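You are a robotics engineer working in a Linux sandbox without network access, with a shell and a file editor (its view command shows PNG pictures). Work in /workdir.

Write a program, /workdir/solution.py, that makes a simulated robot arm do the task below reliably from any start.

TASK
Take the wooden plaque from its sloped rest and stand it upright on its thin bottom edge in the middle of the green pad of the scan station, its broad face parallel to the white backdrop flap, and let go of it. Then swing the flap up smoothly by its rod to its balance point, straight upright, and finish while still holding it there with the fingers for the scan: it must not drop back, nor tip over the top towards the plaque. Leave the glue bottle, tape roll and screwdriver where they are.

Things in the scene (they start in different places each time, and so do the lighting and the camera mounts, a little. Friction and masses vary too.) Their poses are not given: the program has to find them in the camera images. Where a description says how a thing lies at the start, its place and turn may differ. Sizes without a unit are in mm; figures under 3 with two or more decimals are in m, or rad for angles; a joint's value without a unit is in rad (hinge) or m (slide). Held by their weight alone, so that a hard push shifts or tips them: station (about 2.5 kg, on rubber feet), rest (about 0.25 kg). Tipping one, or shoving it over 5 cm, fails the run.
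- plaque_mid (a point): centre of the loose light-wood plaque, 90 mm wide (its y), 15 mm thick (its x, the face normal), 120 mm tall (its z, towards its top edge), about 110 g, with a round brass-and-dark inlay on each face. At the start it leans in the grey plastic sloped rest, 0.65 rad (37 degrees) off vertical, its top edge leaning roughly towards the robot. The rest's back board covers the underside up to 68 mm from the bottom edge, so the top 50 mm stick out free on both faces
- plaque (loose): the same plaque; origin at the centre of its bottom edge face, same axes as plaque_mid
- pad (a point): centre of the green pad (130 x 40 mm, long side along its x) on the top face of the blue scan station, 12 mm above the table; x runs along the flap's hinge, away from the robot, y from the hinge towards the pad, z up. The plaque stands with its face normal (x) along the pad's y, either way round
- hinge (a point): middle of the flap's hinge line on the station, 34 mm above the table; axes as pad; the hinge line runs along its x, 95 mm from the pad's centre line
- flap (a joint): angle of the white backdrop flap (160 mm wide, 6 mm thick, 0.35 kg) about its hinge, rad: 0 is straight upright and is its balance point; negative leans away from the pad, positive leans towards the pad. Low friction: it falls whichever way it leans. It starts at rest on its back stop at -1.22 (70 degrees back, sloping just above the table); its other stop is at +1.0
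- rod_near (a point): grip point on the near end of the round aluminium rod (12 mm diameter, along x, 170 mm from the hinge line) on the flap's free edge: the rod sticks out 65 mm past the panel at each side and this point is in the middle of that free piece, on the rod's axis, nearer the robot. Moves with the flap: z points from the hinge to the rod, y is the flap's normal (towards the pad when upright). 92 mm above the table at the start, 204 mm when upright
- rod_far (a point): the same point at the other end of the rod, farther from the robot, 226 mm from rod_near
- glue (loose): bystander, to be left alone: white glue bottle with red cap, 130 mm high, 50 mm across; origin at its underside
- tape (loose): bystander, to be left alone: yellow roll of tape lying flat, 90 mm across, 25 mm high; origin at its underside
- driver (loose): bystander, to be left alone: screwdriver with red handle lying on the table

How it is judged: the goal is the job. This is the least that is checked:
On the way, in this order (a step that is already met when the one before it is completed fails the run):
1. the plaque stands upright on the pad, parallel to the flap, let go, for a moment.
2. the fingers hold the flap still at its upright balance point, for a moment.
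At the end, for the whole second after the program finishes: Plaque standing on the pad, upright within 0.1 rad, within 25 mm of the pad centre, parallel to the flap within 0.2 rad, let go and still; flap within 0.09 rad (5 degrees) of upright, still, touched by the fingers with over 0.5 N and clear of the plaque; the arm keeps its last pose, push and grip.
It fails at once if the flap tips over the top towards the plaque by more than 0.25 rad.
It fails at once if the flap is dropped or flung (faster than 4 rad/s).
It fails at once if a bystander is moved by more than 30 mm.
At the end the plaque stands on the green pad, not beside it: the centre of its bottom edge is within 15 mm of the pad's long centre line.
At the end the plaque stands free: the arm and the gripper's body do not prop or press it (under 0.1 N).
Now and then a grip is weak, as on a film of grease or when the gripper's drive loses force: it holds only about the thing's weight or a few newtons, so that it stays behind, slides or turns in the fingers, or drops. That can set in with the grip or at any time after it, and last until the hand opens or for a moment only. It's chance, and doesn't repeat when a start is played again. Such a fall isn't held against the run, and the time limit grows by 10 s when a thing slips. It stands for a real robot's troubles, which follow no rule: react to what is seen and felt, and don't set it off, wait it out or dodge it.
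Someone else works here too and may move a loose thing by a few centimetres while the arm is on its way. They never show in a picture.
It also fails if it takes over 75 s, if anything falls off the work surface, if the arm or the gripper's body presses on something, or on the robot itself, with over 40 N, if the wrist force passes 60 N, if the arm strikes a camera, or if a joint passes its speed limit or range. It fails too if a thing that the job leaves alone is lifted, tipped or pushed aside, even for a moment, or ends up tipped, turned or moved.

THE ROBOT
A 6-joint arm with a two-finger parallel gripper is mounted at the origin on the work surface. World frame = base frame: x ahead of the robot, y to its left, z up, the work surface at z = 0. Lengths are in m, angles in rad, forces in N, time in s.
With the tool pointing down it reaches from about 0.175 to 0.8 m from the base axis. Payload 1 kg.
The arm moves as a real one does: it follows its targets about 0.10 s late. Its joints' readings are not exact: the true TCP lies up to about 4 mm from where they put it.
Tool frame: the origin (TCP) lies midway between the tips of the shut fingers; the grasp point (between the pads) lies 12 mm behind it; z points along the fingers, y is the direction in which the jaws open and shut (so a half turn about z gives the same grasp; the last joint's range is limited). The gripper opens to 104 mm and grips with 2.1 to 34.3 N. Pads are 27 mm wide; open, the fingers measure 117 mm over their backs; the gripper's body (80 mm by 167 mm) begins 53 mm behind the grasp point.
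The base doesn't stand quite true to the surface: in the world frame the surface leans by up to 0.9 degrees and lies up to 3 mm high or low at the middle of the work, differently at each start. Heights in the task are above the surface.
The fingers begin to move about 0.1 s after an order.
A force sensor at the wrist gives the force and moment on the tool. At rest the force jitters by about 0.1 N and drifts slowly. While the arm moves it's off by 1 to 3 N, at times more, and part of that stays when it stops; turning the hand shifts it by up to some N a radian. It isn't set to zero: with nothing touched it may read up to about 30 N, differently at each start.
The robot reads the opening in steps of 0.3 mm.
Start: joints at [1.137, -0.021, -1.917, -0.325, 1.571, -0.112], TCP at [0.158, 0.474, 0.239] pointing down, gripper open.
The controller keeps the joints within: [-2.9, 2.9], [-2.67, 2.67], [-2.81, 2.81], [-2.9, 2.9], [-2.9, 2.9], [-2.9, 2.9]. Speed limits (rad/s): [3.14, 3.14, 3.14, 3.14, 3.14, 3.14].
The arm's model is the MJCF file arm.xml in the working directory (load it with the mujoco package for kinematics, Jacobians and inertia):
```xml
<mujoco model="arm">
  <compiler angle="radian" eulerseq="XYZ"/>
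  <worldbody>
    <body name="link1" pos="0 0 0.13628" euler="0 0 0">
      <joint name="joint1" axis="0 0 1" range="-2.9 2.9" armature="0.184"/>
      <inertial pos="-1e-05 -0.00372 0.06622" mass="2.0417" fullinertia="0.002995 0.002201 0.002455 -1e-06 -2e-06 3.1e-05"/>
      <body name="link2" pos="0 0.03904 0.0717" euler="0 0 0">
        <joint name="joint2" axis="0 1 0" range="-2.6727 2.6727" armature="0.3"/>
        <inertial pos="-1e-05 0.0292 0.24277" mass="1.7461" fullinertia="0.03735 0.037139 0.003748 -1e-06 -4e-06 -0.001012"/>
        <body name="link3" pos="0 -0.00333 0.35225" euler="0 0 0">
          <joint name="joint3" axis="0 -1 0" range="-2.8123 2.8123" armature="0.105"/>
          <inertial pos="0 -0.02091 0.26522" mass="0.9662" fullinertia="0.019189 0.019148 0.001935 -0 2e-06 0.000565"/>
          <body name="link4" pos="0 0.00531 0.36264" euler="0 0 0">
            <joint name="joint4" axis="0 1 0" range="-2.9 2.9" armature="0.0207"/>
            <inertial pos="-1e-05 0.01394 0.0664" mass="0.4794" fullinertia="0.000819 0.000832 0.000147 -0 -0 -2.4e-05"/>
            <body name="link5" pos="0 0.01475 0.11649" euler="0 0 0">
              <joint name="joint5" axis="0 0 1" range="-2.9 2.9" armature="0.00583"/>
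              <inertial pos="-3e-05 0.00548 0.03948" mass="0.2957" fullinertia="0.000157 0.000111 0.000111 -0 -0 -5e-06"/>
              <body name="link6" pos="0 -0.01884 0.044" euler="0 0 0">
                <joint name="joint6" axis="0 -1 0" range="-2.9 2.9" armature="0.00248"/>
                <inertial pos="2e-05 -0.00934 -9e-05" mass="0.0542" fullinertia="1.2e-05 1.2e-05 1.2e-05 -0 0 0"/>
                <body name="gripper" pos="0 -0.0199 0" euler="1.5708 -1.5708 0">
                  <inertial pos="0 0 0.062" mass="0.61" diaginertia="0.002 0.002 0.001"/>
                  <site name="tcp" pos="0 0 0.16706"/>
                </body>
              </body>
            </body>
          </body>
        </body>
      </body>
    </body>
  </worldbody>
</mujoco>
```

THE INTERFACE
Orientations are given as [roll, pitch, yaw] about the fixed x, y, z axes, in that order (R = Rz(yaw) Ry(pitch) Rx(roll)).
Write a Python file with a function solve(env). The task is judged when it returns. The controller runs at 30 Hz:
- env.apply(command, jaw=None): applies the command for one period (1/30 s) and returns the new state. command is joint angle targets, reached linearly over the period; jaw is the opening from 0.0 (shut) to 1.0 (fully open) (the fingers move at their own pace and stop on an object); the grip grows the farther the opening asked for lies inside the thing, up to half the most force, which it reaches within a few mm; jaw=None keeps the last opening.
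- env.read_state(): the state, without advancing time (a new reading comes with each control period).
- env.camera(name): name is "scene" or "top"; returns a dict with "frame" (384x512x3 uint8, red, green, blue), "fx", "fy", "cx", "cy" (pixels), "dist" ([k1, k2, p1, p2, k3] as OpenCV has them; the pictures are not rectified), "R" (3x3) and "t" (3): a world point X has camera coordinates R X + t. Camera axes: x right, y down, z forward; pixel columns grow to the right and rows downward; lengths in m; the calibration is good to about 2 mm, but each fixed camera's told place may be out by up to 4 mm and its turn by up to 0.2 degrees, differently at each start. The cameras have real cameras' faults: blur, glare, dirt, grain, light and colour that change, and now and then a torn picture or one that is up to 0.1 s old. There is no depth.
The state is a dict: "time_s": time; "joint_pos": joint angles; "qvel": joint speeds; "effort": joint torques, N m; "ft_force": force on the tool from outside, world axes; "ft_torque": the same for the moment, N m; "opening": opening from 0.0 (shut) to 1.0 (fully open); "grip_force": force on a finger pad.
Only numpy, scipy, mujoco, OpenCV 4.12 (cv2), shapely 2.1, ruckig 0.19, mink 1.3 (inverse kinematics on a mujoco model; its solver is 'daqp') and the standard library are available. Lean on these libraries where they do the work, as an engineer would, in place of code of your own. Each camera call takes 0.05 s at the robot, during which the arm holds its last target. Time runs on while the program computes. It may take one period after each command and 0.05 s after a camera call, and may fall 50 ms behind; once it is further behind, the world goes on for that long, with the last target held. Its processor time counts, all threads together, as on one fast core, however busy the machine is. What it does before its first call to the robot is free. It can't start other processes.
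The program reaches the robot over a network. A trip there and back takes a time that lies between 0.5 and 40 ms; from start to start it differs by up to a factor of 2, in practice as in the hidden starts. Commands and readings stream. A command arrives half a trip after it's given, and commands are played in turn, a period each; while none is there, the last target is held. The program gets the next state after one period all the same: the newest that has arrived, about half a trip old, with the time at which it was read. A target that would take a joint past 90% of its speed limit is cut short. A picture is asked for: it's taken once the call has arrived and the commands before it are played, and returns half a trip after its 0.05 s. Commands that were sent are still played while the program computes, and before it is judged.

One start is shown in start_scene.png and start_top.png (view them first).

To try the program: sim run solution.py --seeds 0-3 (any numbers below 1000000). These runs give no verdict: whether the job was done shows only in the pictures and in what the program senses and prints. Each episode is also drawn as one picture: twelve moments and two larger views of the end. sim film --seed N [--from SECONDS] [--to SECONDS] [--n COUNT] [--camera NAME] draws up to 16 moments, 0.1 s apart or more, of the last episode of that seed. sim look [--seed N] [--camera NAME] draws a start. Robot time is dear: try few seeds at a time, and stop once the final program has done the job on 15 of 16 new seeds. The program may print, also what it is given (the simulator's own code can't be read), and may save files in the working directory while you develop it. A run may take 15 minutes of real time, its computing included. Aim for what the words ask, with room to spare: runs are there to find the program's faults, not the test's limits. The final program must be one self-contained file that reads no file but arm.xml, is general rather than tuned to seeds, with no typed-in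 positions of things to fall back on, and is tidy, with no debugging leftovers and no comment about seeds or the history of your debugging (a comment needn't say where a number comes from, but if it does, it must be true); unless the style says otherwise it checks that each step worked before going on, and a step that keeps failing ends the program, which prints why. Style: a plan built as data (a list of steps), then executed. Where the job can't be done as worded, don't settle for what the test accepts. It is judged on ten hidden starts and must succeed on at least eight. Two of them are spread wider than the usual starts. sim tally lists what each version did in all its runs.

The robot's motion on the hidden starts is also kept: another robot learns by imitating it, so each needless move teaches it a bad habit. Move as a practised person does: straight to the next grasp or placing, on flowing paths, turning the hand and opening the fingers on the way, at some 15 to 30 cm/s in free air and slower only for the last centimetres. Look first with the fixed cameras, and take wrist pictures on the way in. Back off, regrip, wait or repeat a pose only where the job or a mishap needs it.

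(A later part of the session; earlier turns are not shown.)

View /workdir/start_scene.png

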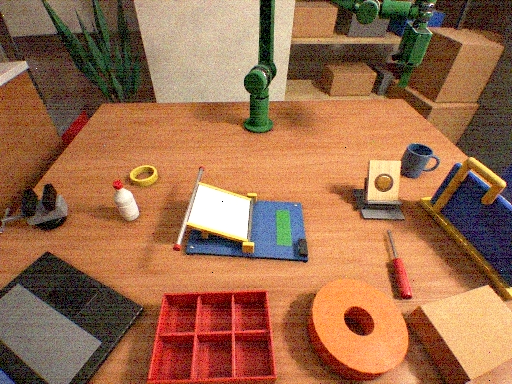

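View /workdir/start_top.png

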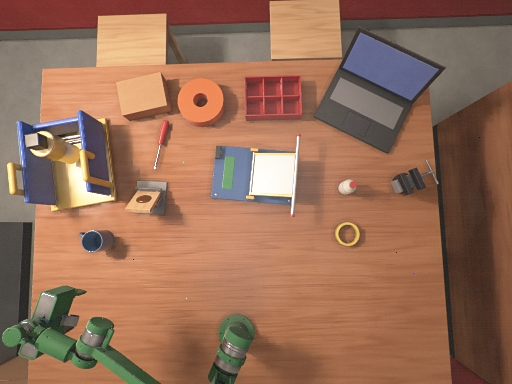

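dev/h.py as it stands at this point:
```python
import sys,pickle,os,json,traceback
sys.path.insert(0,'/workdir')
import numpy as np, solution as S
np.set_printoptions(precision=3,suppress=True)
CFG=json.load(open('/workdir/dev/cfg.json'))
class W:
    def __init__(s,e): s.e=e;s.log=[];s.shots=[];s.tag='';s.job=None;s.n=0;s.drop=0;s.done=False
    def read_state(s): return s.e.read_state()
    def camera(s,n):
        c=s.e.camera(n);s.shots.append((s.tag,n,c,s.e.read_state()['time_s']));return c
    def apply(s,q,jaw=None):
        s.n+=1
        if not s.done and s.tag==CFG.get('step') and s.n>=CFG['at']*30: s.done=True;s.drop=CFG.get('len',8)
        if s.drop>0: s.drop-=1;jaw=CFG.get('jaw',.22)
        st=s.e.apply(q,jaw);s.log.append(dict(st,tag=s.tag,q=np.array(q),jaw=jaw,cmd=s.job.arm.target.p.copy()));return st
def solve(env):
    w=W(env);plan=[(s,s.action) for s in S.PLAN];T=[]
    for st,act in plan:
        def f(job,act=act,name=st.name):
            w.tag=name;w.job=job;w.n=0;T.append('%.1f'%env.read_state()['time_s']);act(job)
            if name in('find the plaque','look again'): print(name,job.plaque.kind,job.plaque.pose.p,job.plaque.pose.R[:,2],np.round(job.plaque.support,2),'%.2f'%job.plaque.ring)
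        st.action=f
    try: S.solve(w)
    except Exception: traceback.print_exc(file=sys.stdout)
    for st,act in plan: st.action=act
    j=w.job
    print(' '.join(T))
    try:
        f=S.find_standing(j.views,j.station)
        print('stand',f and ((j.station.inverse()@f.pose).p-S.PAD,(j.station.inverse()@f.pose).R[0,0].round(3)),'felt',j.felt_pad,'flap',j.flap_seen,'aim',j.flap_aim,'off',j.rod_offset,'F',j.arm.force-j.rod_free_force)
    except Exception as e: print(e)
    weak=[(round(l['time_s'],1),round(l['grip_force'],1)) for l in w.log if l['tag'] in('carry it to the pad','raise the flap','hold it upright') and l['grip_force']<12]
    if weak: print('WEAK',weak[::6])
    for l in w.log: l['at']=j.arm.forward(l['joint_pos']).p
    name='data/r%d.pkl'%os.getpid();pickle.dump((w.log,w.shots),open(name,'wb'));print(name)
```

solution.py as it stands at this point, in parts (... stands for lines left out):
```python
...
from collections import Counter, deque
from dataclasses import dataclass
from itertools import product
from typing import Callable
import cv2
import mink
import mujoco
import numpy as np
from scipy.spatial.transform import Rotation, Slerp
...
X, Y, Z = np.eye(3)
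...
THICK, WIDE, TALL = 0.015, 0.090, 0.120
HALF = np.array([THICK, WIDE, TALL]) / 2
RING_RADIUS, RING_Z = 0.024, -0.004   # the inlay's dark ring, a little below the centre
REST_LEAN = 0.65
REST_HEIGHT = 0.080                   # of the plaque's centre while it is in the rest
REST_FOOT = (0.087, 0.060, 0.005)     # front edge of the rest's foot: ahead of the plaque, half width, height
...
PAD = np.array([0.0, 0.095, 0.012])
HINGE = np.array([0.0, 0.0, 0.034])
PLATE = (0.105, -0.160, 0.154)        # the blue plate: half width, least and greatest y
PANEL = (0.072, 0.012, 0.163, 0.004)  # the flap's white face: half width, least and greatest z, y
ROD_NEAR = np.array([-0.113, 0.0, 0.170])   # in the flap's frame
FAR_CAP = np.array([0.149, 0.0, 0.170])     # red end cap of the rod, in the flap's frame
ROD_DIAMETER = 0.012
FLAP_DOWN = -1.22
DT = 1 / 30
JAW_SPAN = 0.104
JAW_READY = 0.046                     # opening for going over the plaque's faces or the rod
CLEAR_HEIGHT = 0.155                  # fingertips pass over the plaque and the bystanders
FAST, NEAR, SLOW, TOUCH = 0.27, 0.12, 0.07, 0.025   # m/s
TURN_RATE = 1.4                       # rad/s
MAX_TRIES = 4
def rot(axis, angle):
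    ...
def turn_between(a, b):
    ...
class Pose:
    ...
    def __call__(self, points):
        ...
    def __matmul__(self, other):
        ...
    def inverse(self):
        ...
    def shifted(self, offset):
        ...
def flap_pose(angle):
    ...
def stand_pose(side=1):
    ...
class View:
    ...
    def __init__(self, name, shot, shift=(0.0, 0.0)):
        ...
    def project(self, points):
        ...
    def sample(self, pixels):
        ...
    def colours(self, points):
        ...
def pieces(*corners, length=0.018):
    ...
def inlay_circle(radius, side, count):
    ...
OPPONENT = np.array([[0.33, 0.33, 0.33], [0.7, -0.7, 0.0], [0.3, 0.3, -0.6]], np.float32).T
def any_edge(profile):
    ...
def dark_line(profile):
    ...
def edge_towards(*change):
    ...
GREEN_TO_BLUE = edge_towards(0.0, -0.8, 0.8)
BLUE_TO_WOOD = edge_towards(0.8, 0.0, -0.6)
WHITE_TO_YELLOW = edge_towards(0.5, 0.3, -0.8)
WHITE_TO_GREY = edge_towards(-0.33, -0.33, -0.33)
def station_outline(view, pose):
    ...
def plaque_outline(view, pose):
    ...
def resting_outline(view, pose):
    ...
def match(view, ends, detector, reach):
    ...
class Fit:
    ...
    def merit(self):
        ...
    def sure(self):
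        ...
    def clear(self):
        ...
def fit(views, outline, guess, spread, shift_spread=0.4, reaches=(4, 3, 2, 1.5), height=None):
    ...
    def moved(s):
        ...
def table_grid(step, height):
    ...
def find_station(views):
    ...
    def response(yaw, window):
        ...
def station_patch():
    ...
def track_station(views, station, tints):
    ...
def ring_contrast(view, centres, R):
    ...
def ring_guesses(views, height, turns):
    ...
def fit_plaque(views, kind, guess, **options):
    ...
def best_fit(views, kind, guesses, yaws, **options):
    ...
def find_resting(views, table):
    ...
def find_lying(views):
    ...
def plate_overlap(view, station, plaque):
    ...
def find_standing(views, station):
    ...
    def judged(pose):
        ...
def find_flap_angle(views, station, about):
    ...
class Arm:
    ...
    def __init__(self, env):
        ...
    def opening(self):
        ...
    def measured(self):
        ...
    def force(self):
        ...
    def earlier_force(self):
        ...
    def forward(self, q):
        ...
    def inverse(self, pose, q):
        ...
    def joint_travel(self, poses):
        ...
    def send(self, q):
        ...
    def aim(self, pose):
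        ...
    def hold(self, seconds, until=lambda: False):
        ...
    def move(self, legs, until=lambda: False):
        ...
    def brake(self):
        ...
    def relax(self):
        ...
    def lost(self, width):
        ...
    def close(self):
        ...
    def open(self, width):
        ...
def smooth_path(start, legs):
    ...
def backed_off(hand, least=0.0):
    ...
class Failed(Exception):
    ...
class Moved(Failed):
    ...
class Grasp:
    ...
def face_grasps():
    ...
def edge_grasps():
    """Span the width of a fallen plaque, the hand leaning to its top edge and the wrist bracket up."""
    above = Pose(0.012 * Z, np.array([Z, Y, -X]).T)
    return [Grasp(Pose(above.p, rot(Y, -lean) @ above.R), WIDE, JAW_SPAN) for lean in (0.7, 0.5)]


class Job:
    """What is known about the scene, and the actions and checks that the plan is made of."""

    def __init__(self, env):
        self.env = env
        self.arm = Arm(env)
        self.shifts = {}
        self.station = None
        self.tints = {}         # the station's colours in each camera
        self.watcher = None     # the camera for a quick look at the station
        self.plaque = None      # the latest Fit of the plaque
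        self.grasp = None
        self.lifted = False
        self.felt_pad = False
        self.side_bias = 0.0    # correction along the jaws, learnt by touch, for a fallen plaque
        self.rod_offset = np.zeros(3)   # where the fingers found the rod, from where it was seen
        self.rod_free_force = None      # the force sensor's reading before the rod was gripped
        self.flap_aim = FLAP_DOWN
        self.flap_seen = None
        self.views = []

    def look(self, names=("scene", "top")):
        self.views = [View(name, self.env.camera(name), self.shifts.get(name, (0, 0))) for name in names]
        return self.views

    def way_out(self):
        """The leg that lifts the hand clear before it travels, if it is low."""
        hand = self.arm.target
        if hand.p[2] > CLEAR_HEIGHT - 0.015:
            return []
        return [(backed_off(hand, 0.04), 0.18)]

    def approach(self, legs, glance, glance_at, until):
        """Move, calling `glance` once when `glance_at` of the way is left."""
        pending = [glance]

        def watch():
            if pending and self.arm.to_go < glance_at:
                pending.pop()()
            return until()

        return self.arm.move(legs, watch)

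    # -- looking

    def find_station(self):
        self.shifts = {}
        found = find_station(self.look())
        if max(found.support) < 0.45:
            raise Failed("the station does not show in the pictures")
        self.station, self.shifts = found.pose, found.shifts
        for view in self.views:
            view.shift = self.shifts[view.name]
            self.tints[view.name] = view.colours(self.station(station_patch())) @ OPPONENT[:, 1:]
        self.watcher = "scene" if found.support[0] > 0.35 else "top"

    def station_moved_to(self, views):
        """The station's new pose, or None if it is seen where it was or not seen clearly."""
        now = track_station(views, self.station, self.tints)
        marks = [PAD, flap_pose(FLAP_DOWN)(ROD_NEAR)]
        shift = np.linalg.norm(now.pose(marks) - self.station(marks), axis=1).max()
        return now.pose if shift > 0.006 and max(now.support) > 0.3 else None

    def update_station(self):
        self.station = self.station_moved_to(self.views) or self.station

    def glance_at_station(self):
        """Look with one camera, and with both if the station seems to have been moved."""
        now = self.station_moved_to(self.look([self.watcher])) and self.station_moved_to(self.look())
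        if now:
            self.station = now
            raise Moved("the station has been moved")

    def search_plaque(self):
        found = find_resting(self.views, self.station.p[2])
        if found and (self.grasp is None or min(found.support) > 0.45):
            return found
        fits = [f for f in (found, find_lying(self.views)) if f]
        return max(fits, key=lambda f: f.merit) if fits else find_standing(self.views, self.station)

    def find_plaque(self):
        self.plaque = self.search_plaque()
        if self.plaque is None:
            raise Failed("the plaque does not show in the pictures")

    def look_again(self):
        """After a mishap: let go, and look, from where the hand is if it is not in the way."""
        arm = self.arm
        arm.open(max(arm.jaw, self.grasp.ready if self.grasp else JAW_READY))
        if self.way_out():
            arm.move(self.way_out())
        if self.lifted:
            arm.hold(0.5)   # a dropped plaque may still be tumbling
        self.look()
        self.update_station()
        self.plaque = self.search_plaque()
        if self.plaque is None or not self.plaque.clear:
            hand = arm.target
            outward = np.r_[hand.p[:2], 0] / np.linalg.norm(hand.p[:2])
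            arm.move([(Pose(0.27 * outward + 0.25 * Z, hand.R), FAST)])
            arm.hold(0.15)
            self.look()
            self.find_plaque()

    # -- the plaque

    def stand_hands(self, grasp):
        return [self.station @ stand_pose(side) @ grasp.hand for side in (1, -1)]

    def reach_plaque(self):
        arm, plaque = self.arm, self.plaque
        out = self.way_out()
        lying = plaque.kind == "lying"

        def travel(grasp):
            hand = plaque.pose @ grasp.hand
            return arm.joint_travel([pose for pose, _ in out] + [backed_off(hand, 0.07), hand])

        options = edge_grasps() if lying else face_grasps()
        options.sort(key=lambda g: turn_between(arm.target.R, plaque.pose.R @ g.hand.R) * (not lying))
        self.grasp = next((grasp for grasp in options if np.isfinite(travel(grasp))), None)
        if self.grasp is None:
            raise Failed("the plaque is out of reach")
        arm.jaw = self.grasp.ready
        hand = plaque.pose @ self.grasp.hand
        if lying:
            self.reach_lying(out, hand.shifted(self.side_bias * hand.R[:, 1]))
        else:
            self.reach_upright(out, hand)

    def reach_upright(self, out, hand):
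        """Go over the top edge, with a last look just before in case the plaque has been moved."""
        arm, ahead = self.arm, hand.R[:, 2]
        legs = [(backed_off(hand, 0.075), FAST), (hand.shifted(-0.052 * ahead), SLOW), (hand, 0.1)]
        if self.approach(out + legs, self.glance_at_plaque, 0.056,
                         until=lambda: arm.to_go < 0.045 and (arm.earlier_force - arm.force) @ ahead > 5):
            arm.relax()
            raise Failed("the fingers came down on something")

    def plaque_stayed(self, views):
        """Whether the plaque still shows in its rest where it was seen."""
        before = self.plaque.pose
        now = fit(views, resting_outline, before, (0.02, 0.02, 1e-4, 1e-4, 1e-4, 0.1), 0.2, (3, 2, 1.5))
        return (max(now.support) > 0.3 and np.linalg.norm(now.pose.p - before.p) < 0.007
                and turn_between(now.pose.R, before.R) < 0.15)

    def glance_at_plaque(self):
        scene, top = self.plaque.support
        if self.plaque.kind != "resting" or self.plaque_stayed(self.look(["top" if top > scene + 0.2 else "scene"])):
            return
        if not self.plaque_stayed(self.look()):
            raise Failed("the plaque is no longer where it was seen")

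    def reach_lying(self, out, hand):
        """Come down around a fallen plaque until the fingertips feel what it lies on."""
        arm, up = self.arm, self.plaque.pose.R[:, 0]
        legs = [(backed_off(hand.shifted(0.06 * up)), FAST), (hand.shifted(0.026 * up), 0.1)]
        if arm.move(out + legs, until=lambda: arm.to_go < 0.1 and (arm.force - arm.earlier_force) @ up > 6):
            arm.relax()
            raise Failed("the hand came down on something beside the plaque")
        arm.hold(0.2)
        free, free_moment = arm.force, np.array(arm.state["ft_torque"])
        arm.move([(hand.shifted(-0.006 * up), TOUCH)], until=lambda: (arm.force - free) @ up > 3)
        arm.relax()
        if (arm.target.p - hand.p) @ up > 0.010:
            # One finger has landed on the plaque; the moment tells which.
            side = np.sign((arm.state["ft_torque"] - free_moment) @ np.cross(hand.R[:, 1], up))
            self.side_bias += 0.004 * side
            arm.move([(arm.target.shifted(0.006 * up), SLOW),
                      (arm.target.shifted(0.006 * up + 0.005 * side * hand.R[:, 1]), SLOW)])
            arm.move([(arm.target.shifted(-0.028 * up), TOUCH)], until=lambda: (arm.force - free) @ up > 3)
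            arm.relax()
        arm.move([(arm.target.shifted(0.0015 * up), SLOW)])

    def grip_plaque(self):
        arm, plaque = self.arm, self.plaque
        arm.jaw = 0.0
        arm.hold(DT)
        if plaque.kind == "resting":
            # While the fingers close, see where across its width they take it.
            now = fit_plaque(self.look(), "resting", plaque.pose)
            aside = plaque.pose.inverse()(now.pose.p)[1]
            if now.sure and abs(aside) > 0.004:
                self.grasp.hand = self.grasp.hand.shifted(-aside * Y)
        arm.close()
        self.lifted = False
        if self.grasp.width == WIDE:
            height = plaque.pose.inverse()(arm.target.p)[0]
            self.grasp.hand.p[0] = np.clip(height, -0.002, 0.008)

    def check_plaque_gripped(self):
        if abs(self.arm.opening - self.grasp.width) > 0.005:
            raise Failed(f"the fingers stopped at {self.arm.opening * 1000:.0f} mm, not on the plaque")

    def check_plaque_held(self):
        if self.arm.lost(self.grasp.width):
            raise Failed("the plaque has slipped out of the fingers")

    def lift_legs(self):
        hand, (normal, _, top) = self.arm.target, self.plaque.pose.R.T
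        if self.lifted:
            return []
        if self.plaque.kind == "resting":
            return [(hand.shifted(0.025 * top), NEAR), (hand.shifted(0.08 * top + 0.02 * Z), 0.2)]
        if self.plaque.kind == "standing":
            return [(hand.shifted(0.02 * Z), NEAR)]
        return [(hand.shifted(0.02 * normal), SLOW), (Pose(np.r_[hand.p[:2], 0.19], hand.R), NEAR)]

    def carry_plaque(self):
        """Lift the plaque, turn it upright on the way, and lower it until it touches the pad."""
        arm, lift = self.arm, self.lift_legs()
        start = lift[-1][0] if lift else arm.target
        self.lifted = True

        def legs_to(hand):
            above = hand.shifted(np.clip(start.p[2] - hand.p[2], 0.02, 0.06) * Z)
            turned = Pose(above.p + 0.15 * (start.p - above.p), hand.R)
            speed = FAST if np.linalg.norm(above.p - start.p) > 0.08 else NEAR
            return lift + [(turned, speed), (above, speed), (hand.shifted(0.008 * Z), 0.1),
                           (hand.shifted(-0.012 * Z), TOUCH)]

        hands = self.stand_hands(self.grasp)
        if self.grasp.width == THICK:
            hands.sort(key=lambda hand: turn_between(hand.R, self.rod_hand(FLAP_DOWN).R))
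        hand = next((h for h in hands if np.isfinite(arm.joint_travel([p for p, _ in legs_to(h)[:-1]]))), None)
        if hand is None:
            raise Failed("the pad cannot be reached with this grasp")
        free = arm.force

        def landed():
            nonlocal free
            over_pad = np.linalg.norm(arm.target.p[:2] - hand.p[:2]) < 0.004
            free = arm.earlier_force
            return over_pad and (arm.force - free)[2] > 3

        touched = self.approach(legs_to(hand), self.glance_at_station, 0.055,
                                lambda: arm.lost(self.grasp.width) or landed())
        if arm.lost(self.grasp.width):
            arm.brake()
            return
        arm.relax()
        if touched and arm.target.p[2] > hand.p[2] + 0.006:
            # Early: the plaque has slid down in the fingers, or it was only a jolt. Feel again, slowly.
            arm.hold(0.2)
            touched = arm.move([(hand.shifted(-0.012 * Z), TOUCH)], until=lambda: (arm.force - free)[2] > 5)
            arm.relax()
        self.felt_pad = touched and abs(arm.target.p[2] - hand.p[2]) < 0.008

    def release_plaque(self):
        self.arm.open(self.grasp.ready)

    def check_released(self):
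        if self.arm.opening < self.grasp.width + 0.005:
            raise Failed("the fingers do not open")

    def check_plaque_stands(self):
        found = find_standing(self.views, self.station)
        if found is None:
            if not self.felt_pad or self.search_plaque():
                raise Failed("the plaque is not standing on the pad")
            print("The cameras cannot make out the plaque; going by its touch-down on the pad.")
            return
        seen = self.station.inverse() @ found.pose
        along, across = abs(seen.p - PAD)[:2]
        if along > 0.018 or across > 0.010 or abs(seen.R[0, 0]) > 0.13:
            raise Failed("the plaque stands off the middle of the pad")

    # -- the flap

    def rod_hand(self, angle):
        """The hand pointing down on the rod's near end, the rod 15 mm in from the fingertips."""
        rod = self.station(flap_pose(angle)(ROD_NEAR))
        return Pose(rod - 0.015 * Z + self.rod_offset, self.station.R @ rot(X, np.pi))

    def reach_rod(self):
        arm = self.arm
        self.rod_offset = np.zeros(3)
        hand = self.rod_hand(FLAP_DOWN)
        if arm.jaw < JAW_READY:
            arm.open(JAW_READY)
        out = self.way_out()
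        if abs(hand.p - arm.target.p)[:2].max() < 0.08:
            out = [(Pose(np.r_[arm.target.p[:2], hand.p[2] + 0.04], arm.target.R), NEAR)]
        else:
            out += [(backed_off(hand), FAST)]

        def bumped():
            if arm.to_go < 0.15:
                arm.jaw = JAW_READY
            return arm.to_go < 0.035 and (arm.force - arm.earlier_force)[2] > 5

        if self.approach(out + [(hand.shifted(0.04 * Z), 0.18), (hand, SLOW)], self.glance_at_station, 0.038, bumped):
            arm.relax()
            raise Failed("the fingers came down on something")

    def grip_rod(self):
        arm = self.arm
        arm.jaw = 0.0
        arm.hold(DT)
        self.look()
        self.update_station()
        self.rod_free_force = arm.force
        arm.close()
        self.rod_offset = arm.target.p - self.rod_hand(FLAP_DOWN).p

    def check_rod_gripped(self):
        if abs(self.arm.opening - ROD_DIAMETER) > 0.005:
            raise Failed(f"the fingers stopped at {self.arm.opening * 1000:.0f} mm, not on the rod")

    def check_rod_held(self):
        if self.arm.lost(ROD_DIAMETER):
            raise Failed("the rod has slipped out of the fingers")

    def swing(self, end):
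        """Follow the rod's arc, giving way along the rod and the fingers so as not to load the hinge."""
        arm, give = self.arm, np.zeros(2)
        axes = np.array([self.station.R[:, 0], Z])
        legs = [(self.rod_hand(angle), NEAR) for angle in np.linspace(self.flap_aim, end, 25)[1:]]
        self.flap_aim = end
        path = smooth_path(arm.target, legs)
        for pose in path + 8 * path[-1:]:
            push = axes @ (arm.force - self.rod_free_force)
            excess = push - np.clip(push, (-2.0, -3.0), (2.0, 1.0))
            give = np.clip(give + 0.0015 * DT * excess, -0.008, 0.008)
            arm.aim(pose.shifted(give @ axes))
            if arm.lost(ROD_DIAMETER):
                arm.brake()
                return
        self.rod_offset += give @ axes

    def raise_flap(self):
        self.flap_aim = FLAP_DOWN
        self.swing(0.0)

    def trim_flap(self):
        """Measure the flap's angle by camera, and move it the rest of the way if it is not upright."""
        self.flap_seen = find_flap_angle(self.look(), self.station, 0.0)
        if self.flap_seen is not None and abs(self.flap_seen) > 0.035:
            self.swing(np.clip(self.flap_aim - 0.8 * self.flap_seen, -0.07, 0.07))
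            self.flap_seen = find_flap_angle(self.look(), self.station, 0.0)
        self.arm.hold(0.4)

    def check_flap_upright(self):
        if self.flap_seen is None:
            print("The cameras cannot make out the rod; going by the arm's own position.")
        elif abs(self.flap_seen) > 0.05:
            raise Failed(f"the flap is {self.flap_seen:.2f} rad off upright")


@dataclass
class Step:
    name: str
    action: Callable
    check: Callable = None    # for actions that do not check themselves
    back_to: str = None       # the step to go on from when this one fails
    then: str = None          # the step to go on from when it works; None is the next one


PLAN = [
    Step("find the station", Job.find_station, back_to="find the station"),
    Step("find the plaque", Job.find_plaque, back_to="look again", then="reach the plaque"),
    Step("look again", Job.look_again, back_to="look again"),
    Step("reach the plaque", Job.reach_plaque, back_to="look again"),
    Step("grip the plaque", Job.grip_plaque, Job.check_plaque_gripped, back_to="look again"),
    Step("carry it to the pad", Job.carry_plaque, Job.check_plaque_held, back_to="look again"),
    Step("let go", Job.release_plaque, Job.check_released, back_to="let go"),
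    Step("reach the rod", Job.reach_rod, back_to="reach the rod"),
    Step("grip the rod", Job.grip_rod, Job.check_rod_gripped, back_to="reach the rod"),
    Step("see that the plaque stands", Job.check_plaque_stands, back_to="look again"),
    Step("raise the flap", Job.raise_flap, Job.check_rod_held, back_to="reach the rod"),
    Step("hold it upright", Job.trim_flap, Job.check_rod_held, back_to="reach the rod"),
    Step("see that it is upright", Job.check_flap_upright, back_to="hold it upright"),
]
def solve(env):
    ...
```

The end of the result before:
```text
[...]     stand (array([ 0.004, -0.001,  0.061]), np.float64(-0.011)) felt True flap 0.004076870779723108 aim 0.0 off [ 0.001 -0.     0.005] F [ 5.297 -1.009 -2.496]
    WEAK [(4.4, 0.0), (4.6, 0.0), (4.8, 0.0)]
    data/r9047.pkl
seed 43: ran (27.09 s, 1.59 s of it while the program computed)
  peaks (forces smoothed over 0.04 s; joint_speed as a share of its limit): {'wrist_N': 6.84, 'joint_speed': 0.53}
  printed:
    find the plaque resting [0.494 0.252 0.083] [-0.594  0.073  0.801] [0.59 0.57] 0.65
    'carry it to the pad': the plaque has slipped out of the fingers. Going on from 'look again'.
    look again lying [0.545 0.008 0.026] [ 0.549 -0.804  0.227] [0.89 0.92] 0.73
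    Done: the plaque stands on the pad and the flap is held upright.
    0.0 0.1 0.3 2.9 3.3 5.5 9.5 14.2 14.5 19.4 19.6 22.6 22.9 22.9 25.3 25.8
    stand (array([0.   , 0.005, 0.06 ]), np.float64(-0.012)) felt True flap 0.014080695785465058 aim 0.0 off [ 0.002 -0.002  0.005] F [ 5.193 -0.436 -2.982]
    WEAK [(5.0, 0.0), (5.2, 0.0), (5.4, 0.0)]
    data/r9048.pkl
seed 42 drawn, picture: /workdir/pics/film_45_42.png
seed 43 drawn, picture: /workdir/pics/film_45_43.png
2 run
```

```bash
cd /workdir; cat > dev/h2.py <<'E'
import sys
sys.path.insert(0,'/workdir');sys.path.insert(0,'/workdir/dev')
import numpy as np, solution as S, h
def solve(env):
    n={'p':0,'s':0}
    fp=S.PLAN[1].action
    def f(job): fp(job); job.plaque.pose=job.plaque.pose.shifted(np.array([.015,.022,0]))
    S.PLAN[1].action=f
    sh=S.Job.stand_hands
    def g(job,gr):
        off=job.plaque.kind=='resting'
        return [x.shifted(np.array([0.0,-.018*off,0])) for x in sh(job,gr)]
    S.Job.stand_hands=g
    def r(job): job.flap_aim=S.FLAP_DOWN; job.swing(-.08); job.rod_offset[1]-=.0136; job.flap_aim=0
    [s for s in S.PLAN if s.name=='raise the flap'][0].action=r
    h.solve(env)
E
echo '{}' > dev/cfg.json; sim run dev/h2.py --seeds 44; echo '{"step":"carry it to the pad","at":1.9,"len":3,"jaw":0.146}' > dev/cfg.json;  sim run dev/h.py --seeds 45; sed -n '/^# -* the job/,$p' solution.py
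```

```text
seed 44: ran (25.55 s, 1.46 s of it while the program computed)
  peaks (forces smoothed over 0.04 s; joint_speed as a share of its limit): {'wrist_N': 8.35, 'joint_speed': 0.45}
  printed:
    find the plaque resting [0.442 0.396 0.075] [-0.599  0.045  0.8  ] [0.66 0.71] 0.59
    'reach the plaque': the plaque is no longer where it was seen. Going on from 'look again'.
    look again resting [0.427 0.374 0.075] [-0.599  0.046  0.799] [0.65 0.71] 0.59
    'see that the plaque stands': the plaque stands off the middle of the pad. Going on from 'look again'.
    look again standing [0.482 0.006 0.071] [-0.009  0.005  1.   ] [0.46 0.48] 0.03
    Done: the plaque stands on the pad and the flap is held upright.
    0.0 0.1 0.3 1.9 2.8 4.2 4.6 7.8 8.0 10.6 10.9 11.1 13.7 15.9 16.2 17.4 17.6 20.2 20.5 20.5 22.8 24.2
    stand (array([0.001, 0.001, 0.06 ]), np.float64(0.005)) felt True flap -0.004848335876591101 aim 0.05877029934611855 off [ 0.004 -0.013  0.003] F [1.639 0.06  0.993]
    data/r11990.pkl
seed 44 drawn, picture: /workdir/pics/film_46_44.png
1 run
seed 45: ran (14.05 s, 0.25 s of it while the program computed)
  peaks (forces smoothed over 0.04 s; joint_speed as a share of its limit): {'wrist_N': 7.6, 'joint_speed': 0.52}
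  printed:
    find the plaque resting [0.438 0.221 0.084] [-0.596 -0.067  0.8  ] [0.71 0.62] 0.65
    Done: the plaque stands on the pad and the flap is held upright.
    0.0 0.1 0.3 3.0 3.3 6.8 7.0 9.5 9.8 9.8 12.2 12.8
    stand (array([0.001, 0.   , 0.061]), np.float64(0.001)) felt True flap 0.004517393949586476 aim 0.0 off [ 0.002 -0.001  0.005] F [ 5.95  -0.107 -0.808]
    WEAK [(5.3, 1.9)]
    data/r14086.pkl
seed 45 drawn, picture: /workdir/pics/film_47_45.png
1 run
# ---------------------------------------------------------------- the job

class Failed(Exception):
    """A step did not work; the text says why."""


class Moved(Failed):
    """The step's goal has been moved and found again, so the same step is to be run once more."""


@dataclass
class Grasp:
    hand: Pose      # the tool in the plaque's frame
    width: float    # between the gripping fingers
    ready: float    # opening on the way in


def face_grasps():
    """Pinch the faces from the top edge, 25 mm down, with the hand either way round."""
    return [Grasp(Pose((TALL / 2 - 0.037) * Z, np.array([s * Y, s * X, -Z]).T), THICK, JAW_READY) for s in (1, -1)]


def edge_grasps():
    """Span the width of a fallen plaque, the hand leaning to its top edge and the wrist bracket up."""
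    above = Pose(0.012 * Z, np.array([Z, Y, -X]).T)
    return [Grasp(Pose(above.p, rot(Y, -lean) @ above.R), WIDE, JAW_SPAN) for lean in (0.7, 0.5)]


class Job:
    """What is known about the scene, and the actions and checks that the plan is made of."""

    def __init__(self, env):
        self.env = env
        self.arm = Arm(env)
        self.shifts = {}
        self.station = None
        self.tints = {}         # the station's colours in each camera
        self.watcher = None     # the camera for a quick look at the station
        self.plaque = None      # the latest Fit of the plaque
        self.grasp = None
        self.lifted = False
        self.felt_pad = False
        self.side_bias = 0.0    # correction along the jaws, learnt by touch, for a fallen plaque
        self.rod_offset = np.zeros(3)   # where the fingers found the rod, from where it was seen
        self.rod_free_force = None      # the force sensor's reading before the rod was gripped
        self.flap_aim = FLAP_DOWN
        self.flap_seen = None
        self.views = []

    def look(self, names=("scene", "top")):
        self.views = [View(name, self.env.camera(name), self.shifts.get(name, (0, 0))) for name in names]
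        return self.views

    def way_out(self):
        """The leg that lifts the hand clear before it travels, if it is low."""
        hand = self.arm.target
        if hand.p[2] > CLEAR_HEIGHT - 0.015:
            return []
        return [(backed_off(hand, 0.04), 0.18)]

    def approach(self, legs, glance, glance_at, until):
        """Move, calling `glance` once when `glance_at` of the way is left."""
        pending = [glance]

        def watch():
            if pending and self.arm.to_go < glance_at:
                pending.pop()()
            return until()

        return self.arm.move(legs, watch)

    # -- looking

    def find_station(self):
        self.shifts = {}
        found = find_station(self.look())
        if max(found.support) < 0.45:
            raise Failed("the station does not show in the pictures")
        self.station, self.shifts = found.pose, found.shifts
        for view in self.views:
            view.shift = self.shifts[view.name]
            self.tints[view.name] = view.colours(self.station(station_patch())) @ OPPONENT[:, 1:]
        self.watcher = "scene" if found.support[0] > 0.35 else "top"

    def station_moved_to(self, views):
        """The station's new pose, or None if it is seen where it was or not seen clearly."""
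        now = track_station(views, self.station, self.tints)
        marks = [PAD, flap_pose(FLAP_DOWN)(ROD_NEAR)]
        shift = np.linalg.norm(now.pose(marks) - self.station(marks), axis=1).max()
        return now.pose if shift > 0.006 and max(now.support) > 0.3 else None

    def update_station(self):
        self.station = self.station_moved_to(self.views) or self.station

    def glance_at_station(self):
        """Look with one camera, and with both if the station seems to have been moved."""
        now = self.station_moved_to(self.look([self.watcher])) and self.station_moved_to(self.look())
        if now:
            self.station = now
            raise Moved("the station has been moved")

    def search_plaque(self):
        found = find_resting(self.views, self.station.p[2])
        if found and (self.grasp is None or min(found.support) > 0.45):
            return found
        fits = [f for f in (found, find_lying(self.views)) if f]
        return max(fits, key=lambda f: f.merit) if fits else find_standing(self.views, self.station)

    def find_plaque(self):
        self.plaque = self.search_plaque()
        if self.plaque is None:
            raise Failed("the plaque does not show in the pictures")

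    def look_again(self):
        """After a mishap: let go, and look, from where the hand is if it is not in the way."""
        arm = self.arm
        arm.open(max(arm.jaw, self.grasp.ready if self.grasp else JAW_READY))
        if self.way_out():
            arm.move(self.way_out())
        if self.lifted:
            arm.hold(0.5)   # a dropped plaque may still be tumbling
        self.look()
        self.update_station()
        self.plaque = self.search_plaque()
        if self.plaque is None or not self.plaque.clear:
            hand = arm.target
            outward = np.r_[hand.p[:2], 0] / np.linalg.norm(hand.p[:2])
            arm.move([(Pose(0.27 * outward + 0.25 * Z, hand.R), FAST)])
            arm.hold(0.15)
            self.look()
            self.find_plaque()

    # -- the plaque

    def stand_hands(self, grasp):
        return [self.station @ stand_pose(side) @ grasp.hand for side in (1, -1)]

    def reach_plaque(self):
        arm, plaque = self.arm, self.plaque
        out = self.way_out()
        lying = plaque.kind == "lying"

        def travel(grasp):
            hand = plaque.pose @ grasp.hand
            return arm.joint_travel([pose for pose, _ in out] + [backed_off(hand, 0.07), hand])

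        options = edge_grasps() if lying else face_grasps()
        options.sort(key=lambda g: turn_between(arm.target.R, plaque.pose.R @ g.hand.R) * (not lying))
        self.grasp = next((grasp for grasp in options if np.isfinite(travel(grasp))), None)
        if self.grasp is None:
            raise Failed("the plaque is out of reach")
        arm.jaw = self.grasp.ready
        hand = plaque.pose @ self.grasp.hand
        if lying:
            self.reach_lying(out, hand.shifted(self.side_bias * hand.R[:, 1]))
        else:
            self.reach_upright(out, hand)

    def reach_upright(self, out, hand):
        """Go over the top edge, with a last look just before in case the plaque has been moved."""
        arm, ahead = self.arm, hand.R[:, 2]
        legs = [(backed_off(hand, 0.075), FAST), (hand.shifted(-0.052 * ahead), SLOW), (hand, 0.1)]
        if self.approach(out + legs, self.glance_at_plaque, 0.056,
                         until=lambda: arm.to_go < 0.045 and (arm.earlier_force - arm.force) @ ahead > 5):
            arm.relax()
            raise Failed("the fingers came down on something")

    def plaque_stayed(self, views):
        """Whether the plaque still shows in its rest where it was seen."""
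        before = self.plaque.pose
        now = fit(views, resting_outline, before, (0.02, 0.02, 1e-4, 1e-4, 1e-4, 0.1), 0.2, (3, 2, 1.5))
        return (max(now.support) > 0.3 and np.linalg.norm(now.pose.p - before.p) < 0.007
                and turn_between(now.pose.R, before.R) < 0.15)

    def glance_at_plaque(self):
        scene, top = self.plaque.support
        if self.plaque.kind != "resting" or self.plaque_stayed(self.look(["top" if top > scene + 0.2 else "scene"])):
            return
        if not self.plaque_stayed(self.look()):
            raise Failed("the plaque is no longer where it was seen")

    def reach_lying(self, out, hand):
        """Come down around a fallen plaque until the fingertips feel what it lies on."""
        arm, up = self.arm, self.plaque.pose.R[:, 0]
        legs = [(backed_off(hand.shifted(0.06 * up)), FAST), (hand.shifted(0.026 * up), 0.1)]
        if arm.move(out + legs, until=lambda: arm.to_go < 0.1 and (arm.force - arm.earlier_force) @ up > 6):
            arm.relax()
            raise Failed("the hand came down on something beside the plaque")
        arm.hold(0.2)
        free, free_moment = arm.force, np.array(arm.state["ft_torque"])
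        arm.move([(hand.shifted(-0.006 * up), TOUCH)], until=lambda: (arm.force - free) @ up > 3)
        arm.relax()
        if (arm.target.p - hand.p) @ up > 0.010:
            # One finger has landed on the plaque; the moment tells which.
            side = np.sign((arm.state["ft_torque"] - free_moment) @ np.cross(hand.R[:, 1], up))
            self.side_bias += 0.004 * side
            arm.move([(arm.target.shifted(0.006 * up), SLOW),
                      (arm.target.shifted(0.006 * up + 0.005 * side * hand.R[:, 1]), SLOW)])
            arm.move([(arm.target.shifted(-0.028 * up), TOUCH)], until=lambda: (arm.force - free) @ up > 3)
            arm.relax()
        arm.move([(arm.target.shifted(0.0015 * up), SLOW)])

    def grip_plaque(self):
        arm, plaque = self.arm, self.plaque
        arm.jaw = 0.0
        arm.hold(DT)
        if plaque.kind == "resting":
            # While the fingers close, see where across its width they take it.
            now = fit_plaque(self.look(), "resting", plaque.pose)
            aside = plaque.pose.inverse()(now.pose.p)[1]
            if now.sure and abs(aside) > 0.004:
                self.grasp.hand = self.grasp.hand.shifted(-aside * Y)
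        arm.close()
        self.lifted = False
        if self.grasp.width == WIDE:
            height = plaque.pose.inverse()(arm.target.p)[0]
            self.grasp.hand.p[0] = np.clip(height, -0.002, 0.008)

    def check_plaque_gripped(self):
        if abs(self.arm.opening - self.grasp.width) > 0.005:
            raise Failed(f"the fingers stopped at {self.arm.opening * 1000:.0f} mm, not on the plaque")

    def check_plaque_held(self):
        if self.arm.lost(self.grasp.width):
            raise Failed("the plaque has slipped out of the fingers")

    def lift_legs(self):
        hand, (normal, _, top) = self.arm.target, self.plaque.pose.R.T
        if self.lifted:
            return []
        if self.plaque.kind == "resting":
            return [(hand.shifted(0.025 * top), NEAR), (hand.shifted(0.08 * top + 0.02 * Z), 0.2)]
        if self.plaque.kind == "standing":
            return [(hand.shifted(0.02 * Z), NEAR)]
        return [(hand.shifted(0.02 * normal), SLOW), (Pose(np.r_[hand.p[:2], 0.19], hand.R), NEAR)]

    def carry_plaque(self):
        """Lift the plaque, turn it upright on the way, and lower it until it touches the pad."""
        arm, lift = self.arm, self.lift_legs()
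        start = lift[-1][0] if lift else arm.target
        self.lifted = True

        def legs_to(hand):
            above = hand.shifted(np.clip(start.p[2] - hand.p[2], 0.02, 0.06) * Z)
            turned = Pose(above.p + 0.15 * (start.p - above.p), hand.R)
            speed = FAST if np.linalg.norm(above.p - start.p) > 0.08 else NEAR
            return lift + [(turned, speed), (above, speed), (hand.shifted(0.008 * Z), 0.1),
                           (hand.shifted(-0.012 * Z), TOUCH)]

        hands = self.stand_hands(self.grasp)
        if self.grasp.width == THICK:
            hands.sort(key=lambda hand: turn_between(hand.R, self.rod_hand(FLAP_DOWN).R))
        hand = next((h for h in hands if np.isfinite(arm.joint_travel([p for p, _ in legs_to(h)[:-1]]))), None)
        if hand is None:
            raise Failed("the pad cannot be reached with this grasp")
        free = arm.force

        def landed():
            nonlocal free
            over_pad = np.linalg.norm(arm.target.p[:2] - hand.p[:2]) < 0.004
            free = arm.earlier_force
            return over_pad and (arm.force - free)[2] > 3

        touched = self.approach(legs_to(hand), self.glance_at_station, 0.055,
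                                lambda: arm.lost(self.grasp.width) or landed())
        if arm.lost(self.grasp.width):
            arm.brake()
            return
        arm.relax()
        if touched and arm.target.p[2] > hand.p[2] + 0.006:
            # Early: the plaque has slid down in the fingers, or it was only a jolt. Feel again, slowly.
            arm.hold(0.2)
            touched = arm.move([(hand.shifted(-0.012 * Z), TOUCH)], until=lambda: (arm.force - free)[2] > 5)
            arm.relax()
        self.felt_pad = touched and abs(arm.target.p[2] - hand.p[2]) < 0.008

    def release_plaque(self):
        self.arm.open(self.grasp.ready)

    def check_released(self):
        if self.arm.opening < self.grasp.width + 0.005:
            raise Failed("the fingers do not open")

    def check_plaque_stands(self):
        found = find_standing(self.views, self.station)
        if found is None:
            if not self.felt_pad or self.search_plaque():
                raise Failed("the plaque is not standing on the pad")
            print("The cameras cannot make out the plaque; going by its touch-down on the pad.")
            return
        seen = self.station.inverse() @ found.pose
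        along, across = abs(seen.p - PAD)[:2]
        if along > 0.018 or across > 0.010 or abs(seen.R[0, 0]) > 0.13:
            raise Failed("the plaque stands off the middle of the pad")

    # -- the flap

    def rod_hand(self, angle):
        """The hand pointing down on the rod's near end, the rod 15 mm in from the fingertips."""
        rod = self.station(flap_pose(angle)(ROD_NEAR))
        return Pose(rod - 0.015 * Z + self.rod_offset, self.station.R @ rot(X, np.pi))

    def reach_rod(self):
        arm = self.arm
        self.rod_offset = np.zeros(3)
        hand = self.rod_hand(FLAP_DOWN)
        if arm.jaw < JAW_READY:
            arm.open(JAW_READY)
        out = self.way_out()
        if abs(hand.p - arm.target.p)[:2].max() < 0.08:
            out = [(Pose(np.r_[arm.target.p[:2], hand.p[2] + 0.04], arm.target.R), NEAR)]
        else:
            out += [(backed_off(hand), FAST)]

        def bumped():
            if arm.to_go < 0.15:
                arm.jaw = JAW_READY
            return arm.to_go < 0.035 and (arm.force - arm.earlier_force)[2] > 5

        if self.approach(out + [(hand.shifted(0.04 * Z), 0.18), (hand, SLOW)], self.glance_at_station, 0.038, bumped):
            arm.relax()
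            raise Failed("the fingers came down on something")

    def grip_rod(self):
        arm = self.arm
        arm.jaw = 0.0
        arm.hold(DT)
        self.look()
        self.update_station()
        self.rod_free_force = arm.force
        arm.close()
        self.rod_offset = arm.target.p - self.rod_hand(FLAP_DOWN).p

    def check_rod_gripped(self):
        if abs(self.arm.opening - ROD_DIAMETER) > 0.005:
            raise Failed(f"the fingers stopped at {self.arm.opening * 1000:.0f} mm, not on the rod")

    def check_rod_held(self):
        if self.arm.lost(ROD_DIAMETER):
            raise Failed("the rod has slipped out of the fingers")

    def swing(self, end):
        """Follow the rod's arc, giving way along the rod and the fingers so as not to load the hinge."""
        arm, give = self.arm, np.zeros(2)
        axes = np.array([self.station.R[:, 0], Z])
        legs = [(self.rod_hand(angle), NEAR) for angle in np.linspace(self.flap_aim, end, 25)[1:]]
        self.flap_aim = end
        path = smooth_path(arm.target, legs)
        for pose in path + 8 * path[-1:]:
            push = axes @ (arm.force - self.rod_free_force)
            excess = push - np.clip(push, (-2.0, -3.0), (2.0, 1.0))
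            give = np.clip(give + 0.0015 * DT * excess, -0.008, 0.008)
            arm.aim(pose.shifted(give @ axes))
            if arm.lost(ROD_DIAMETER):
                arm.brake()
                return
        self.rod_offset += give @ axes

    def raise_flap(self):
        self.flap_aim = FLAP_DOWN
        self.swing(0.0)

    def trim_flap(self):
        """Measure the flap's angle by camera, and move it the rest of the way if it is not upright."""
        self.flap_seen = find_flap_angle(self.look(), self.station, 0.0)
        if self.flap_seen is not None and abs(self.flap_seen) > 0.035:
            self.swing(np.clip(self.flap_aim - 0.8 * self.flap_seen, -0.07, 0.07))
            self.flap_seen = find_flap_angle(self.look(), self.station, 0.0)
        self.arm.hold(0.4)

    def check_flap_upright(self):
        if self.flap_seen is None:
            print("The cameras cannot make out the rod; going by the arm's own position.")
        elif abs(self.flap_seen) > 0.05:
            raise Failed(f"the flap is {self.flap_seen:.2f} rad off upright")


@dataclass
class Step:
    name: str
    action: Callable
    check: Callable = None    # for actions that do not check themselves
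    back_to: str = None       # the step to go on from when this one fails
    then: str = None          # the step to go on from when it works; None is the next one


PLAN = [
    Step("find the station", Job.find_station, back_to="find the station"),
    Step("find the plaque", Job.find_plaque, back_to="look again", then="reach the plaque"),
    Step("look again", Job.look_again, back_to="look again"),
    Step("reach the plaque", Job.reach_plaque, back_to="look again"),
    Step("grip the plaque", Job.grip_plaque, Job.check_plaque_gripped, back_to="look again"),
    Step("carry it to the pad", Job.carry_plaque, Job.check_plaque_held, back_to="look again"),
    Step("let go", Job.release_plaque, Job.check_released, back_to="let go"),
    Step("reach the rod", Job.reach_rod, back_to="reach the rod"),
    Step("grip the rod", Job.grip_rod, Job.check_rod_gripped, back_to="reach the rod"),
    Step("see that the plaque stands", Job.check_plaque_stands, back_to="look again"),
    Step("raise the flap", Job.raise_flap, Job.check_rod_held, back_to="reach the rod"),
    Step("hold it upright", Job.trim_flap, Job.check_rod_held, back_to="reach the rod"),
    Step("see that it is upright", Job.check_flap_upright, back_to="hold it upright"),
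]


def solve(env):
    job = Job(env)
    index_of = {step.name: i for i, step in enumerate(PLAN)}
    failures = Counter()
    index = 0
    while index < len(PLAN):
        step = PLAN[index]
        try:
            step.action(job)
            if step.check:
                step.check(job)
            index = index_of[step.then] if step.then else index + 1
        except Failed as reason:
            failures[step.name] += 1
            if failures[step.name] >= MAX_TRIES:
                print(f"Giving up at '{step.name}': {reason}.")
                return
            again = step.name if isinstance(reason, Moved) else step.back_to
            print(f"'{step.name}': {reason}. Going on from '{again}'.")
            index = index_of[again]
    print("Done: the plaque stands on the pad and the flap is held upright.")
```

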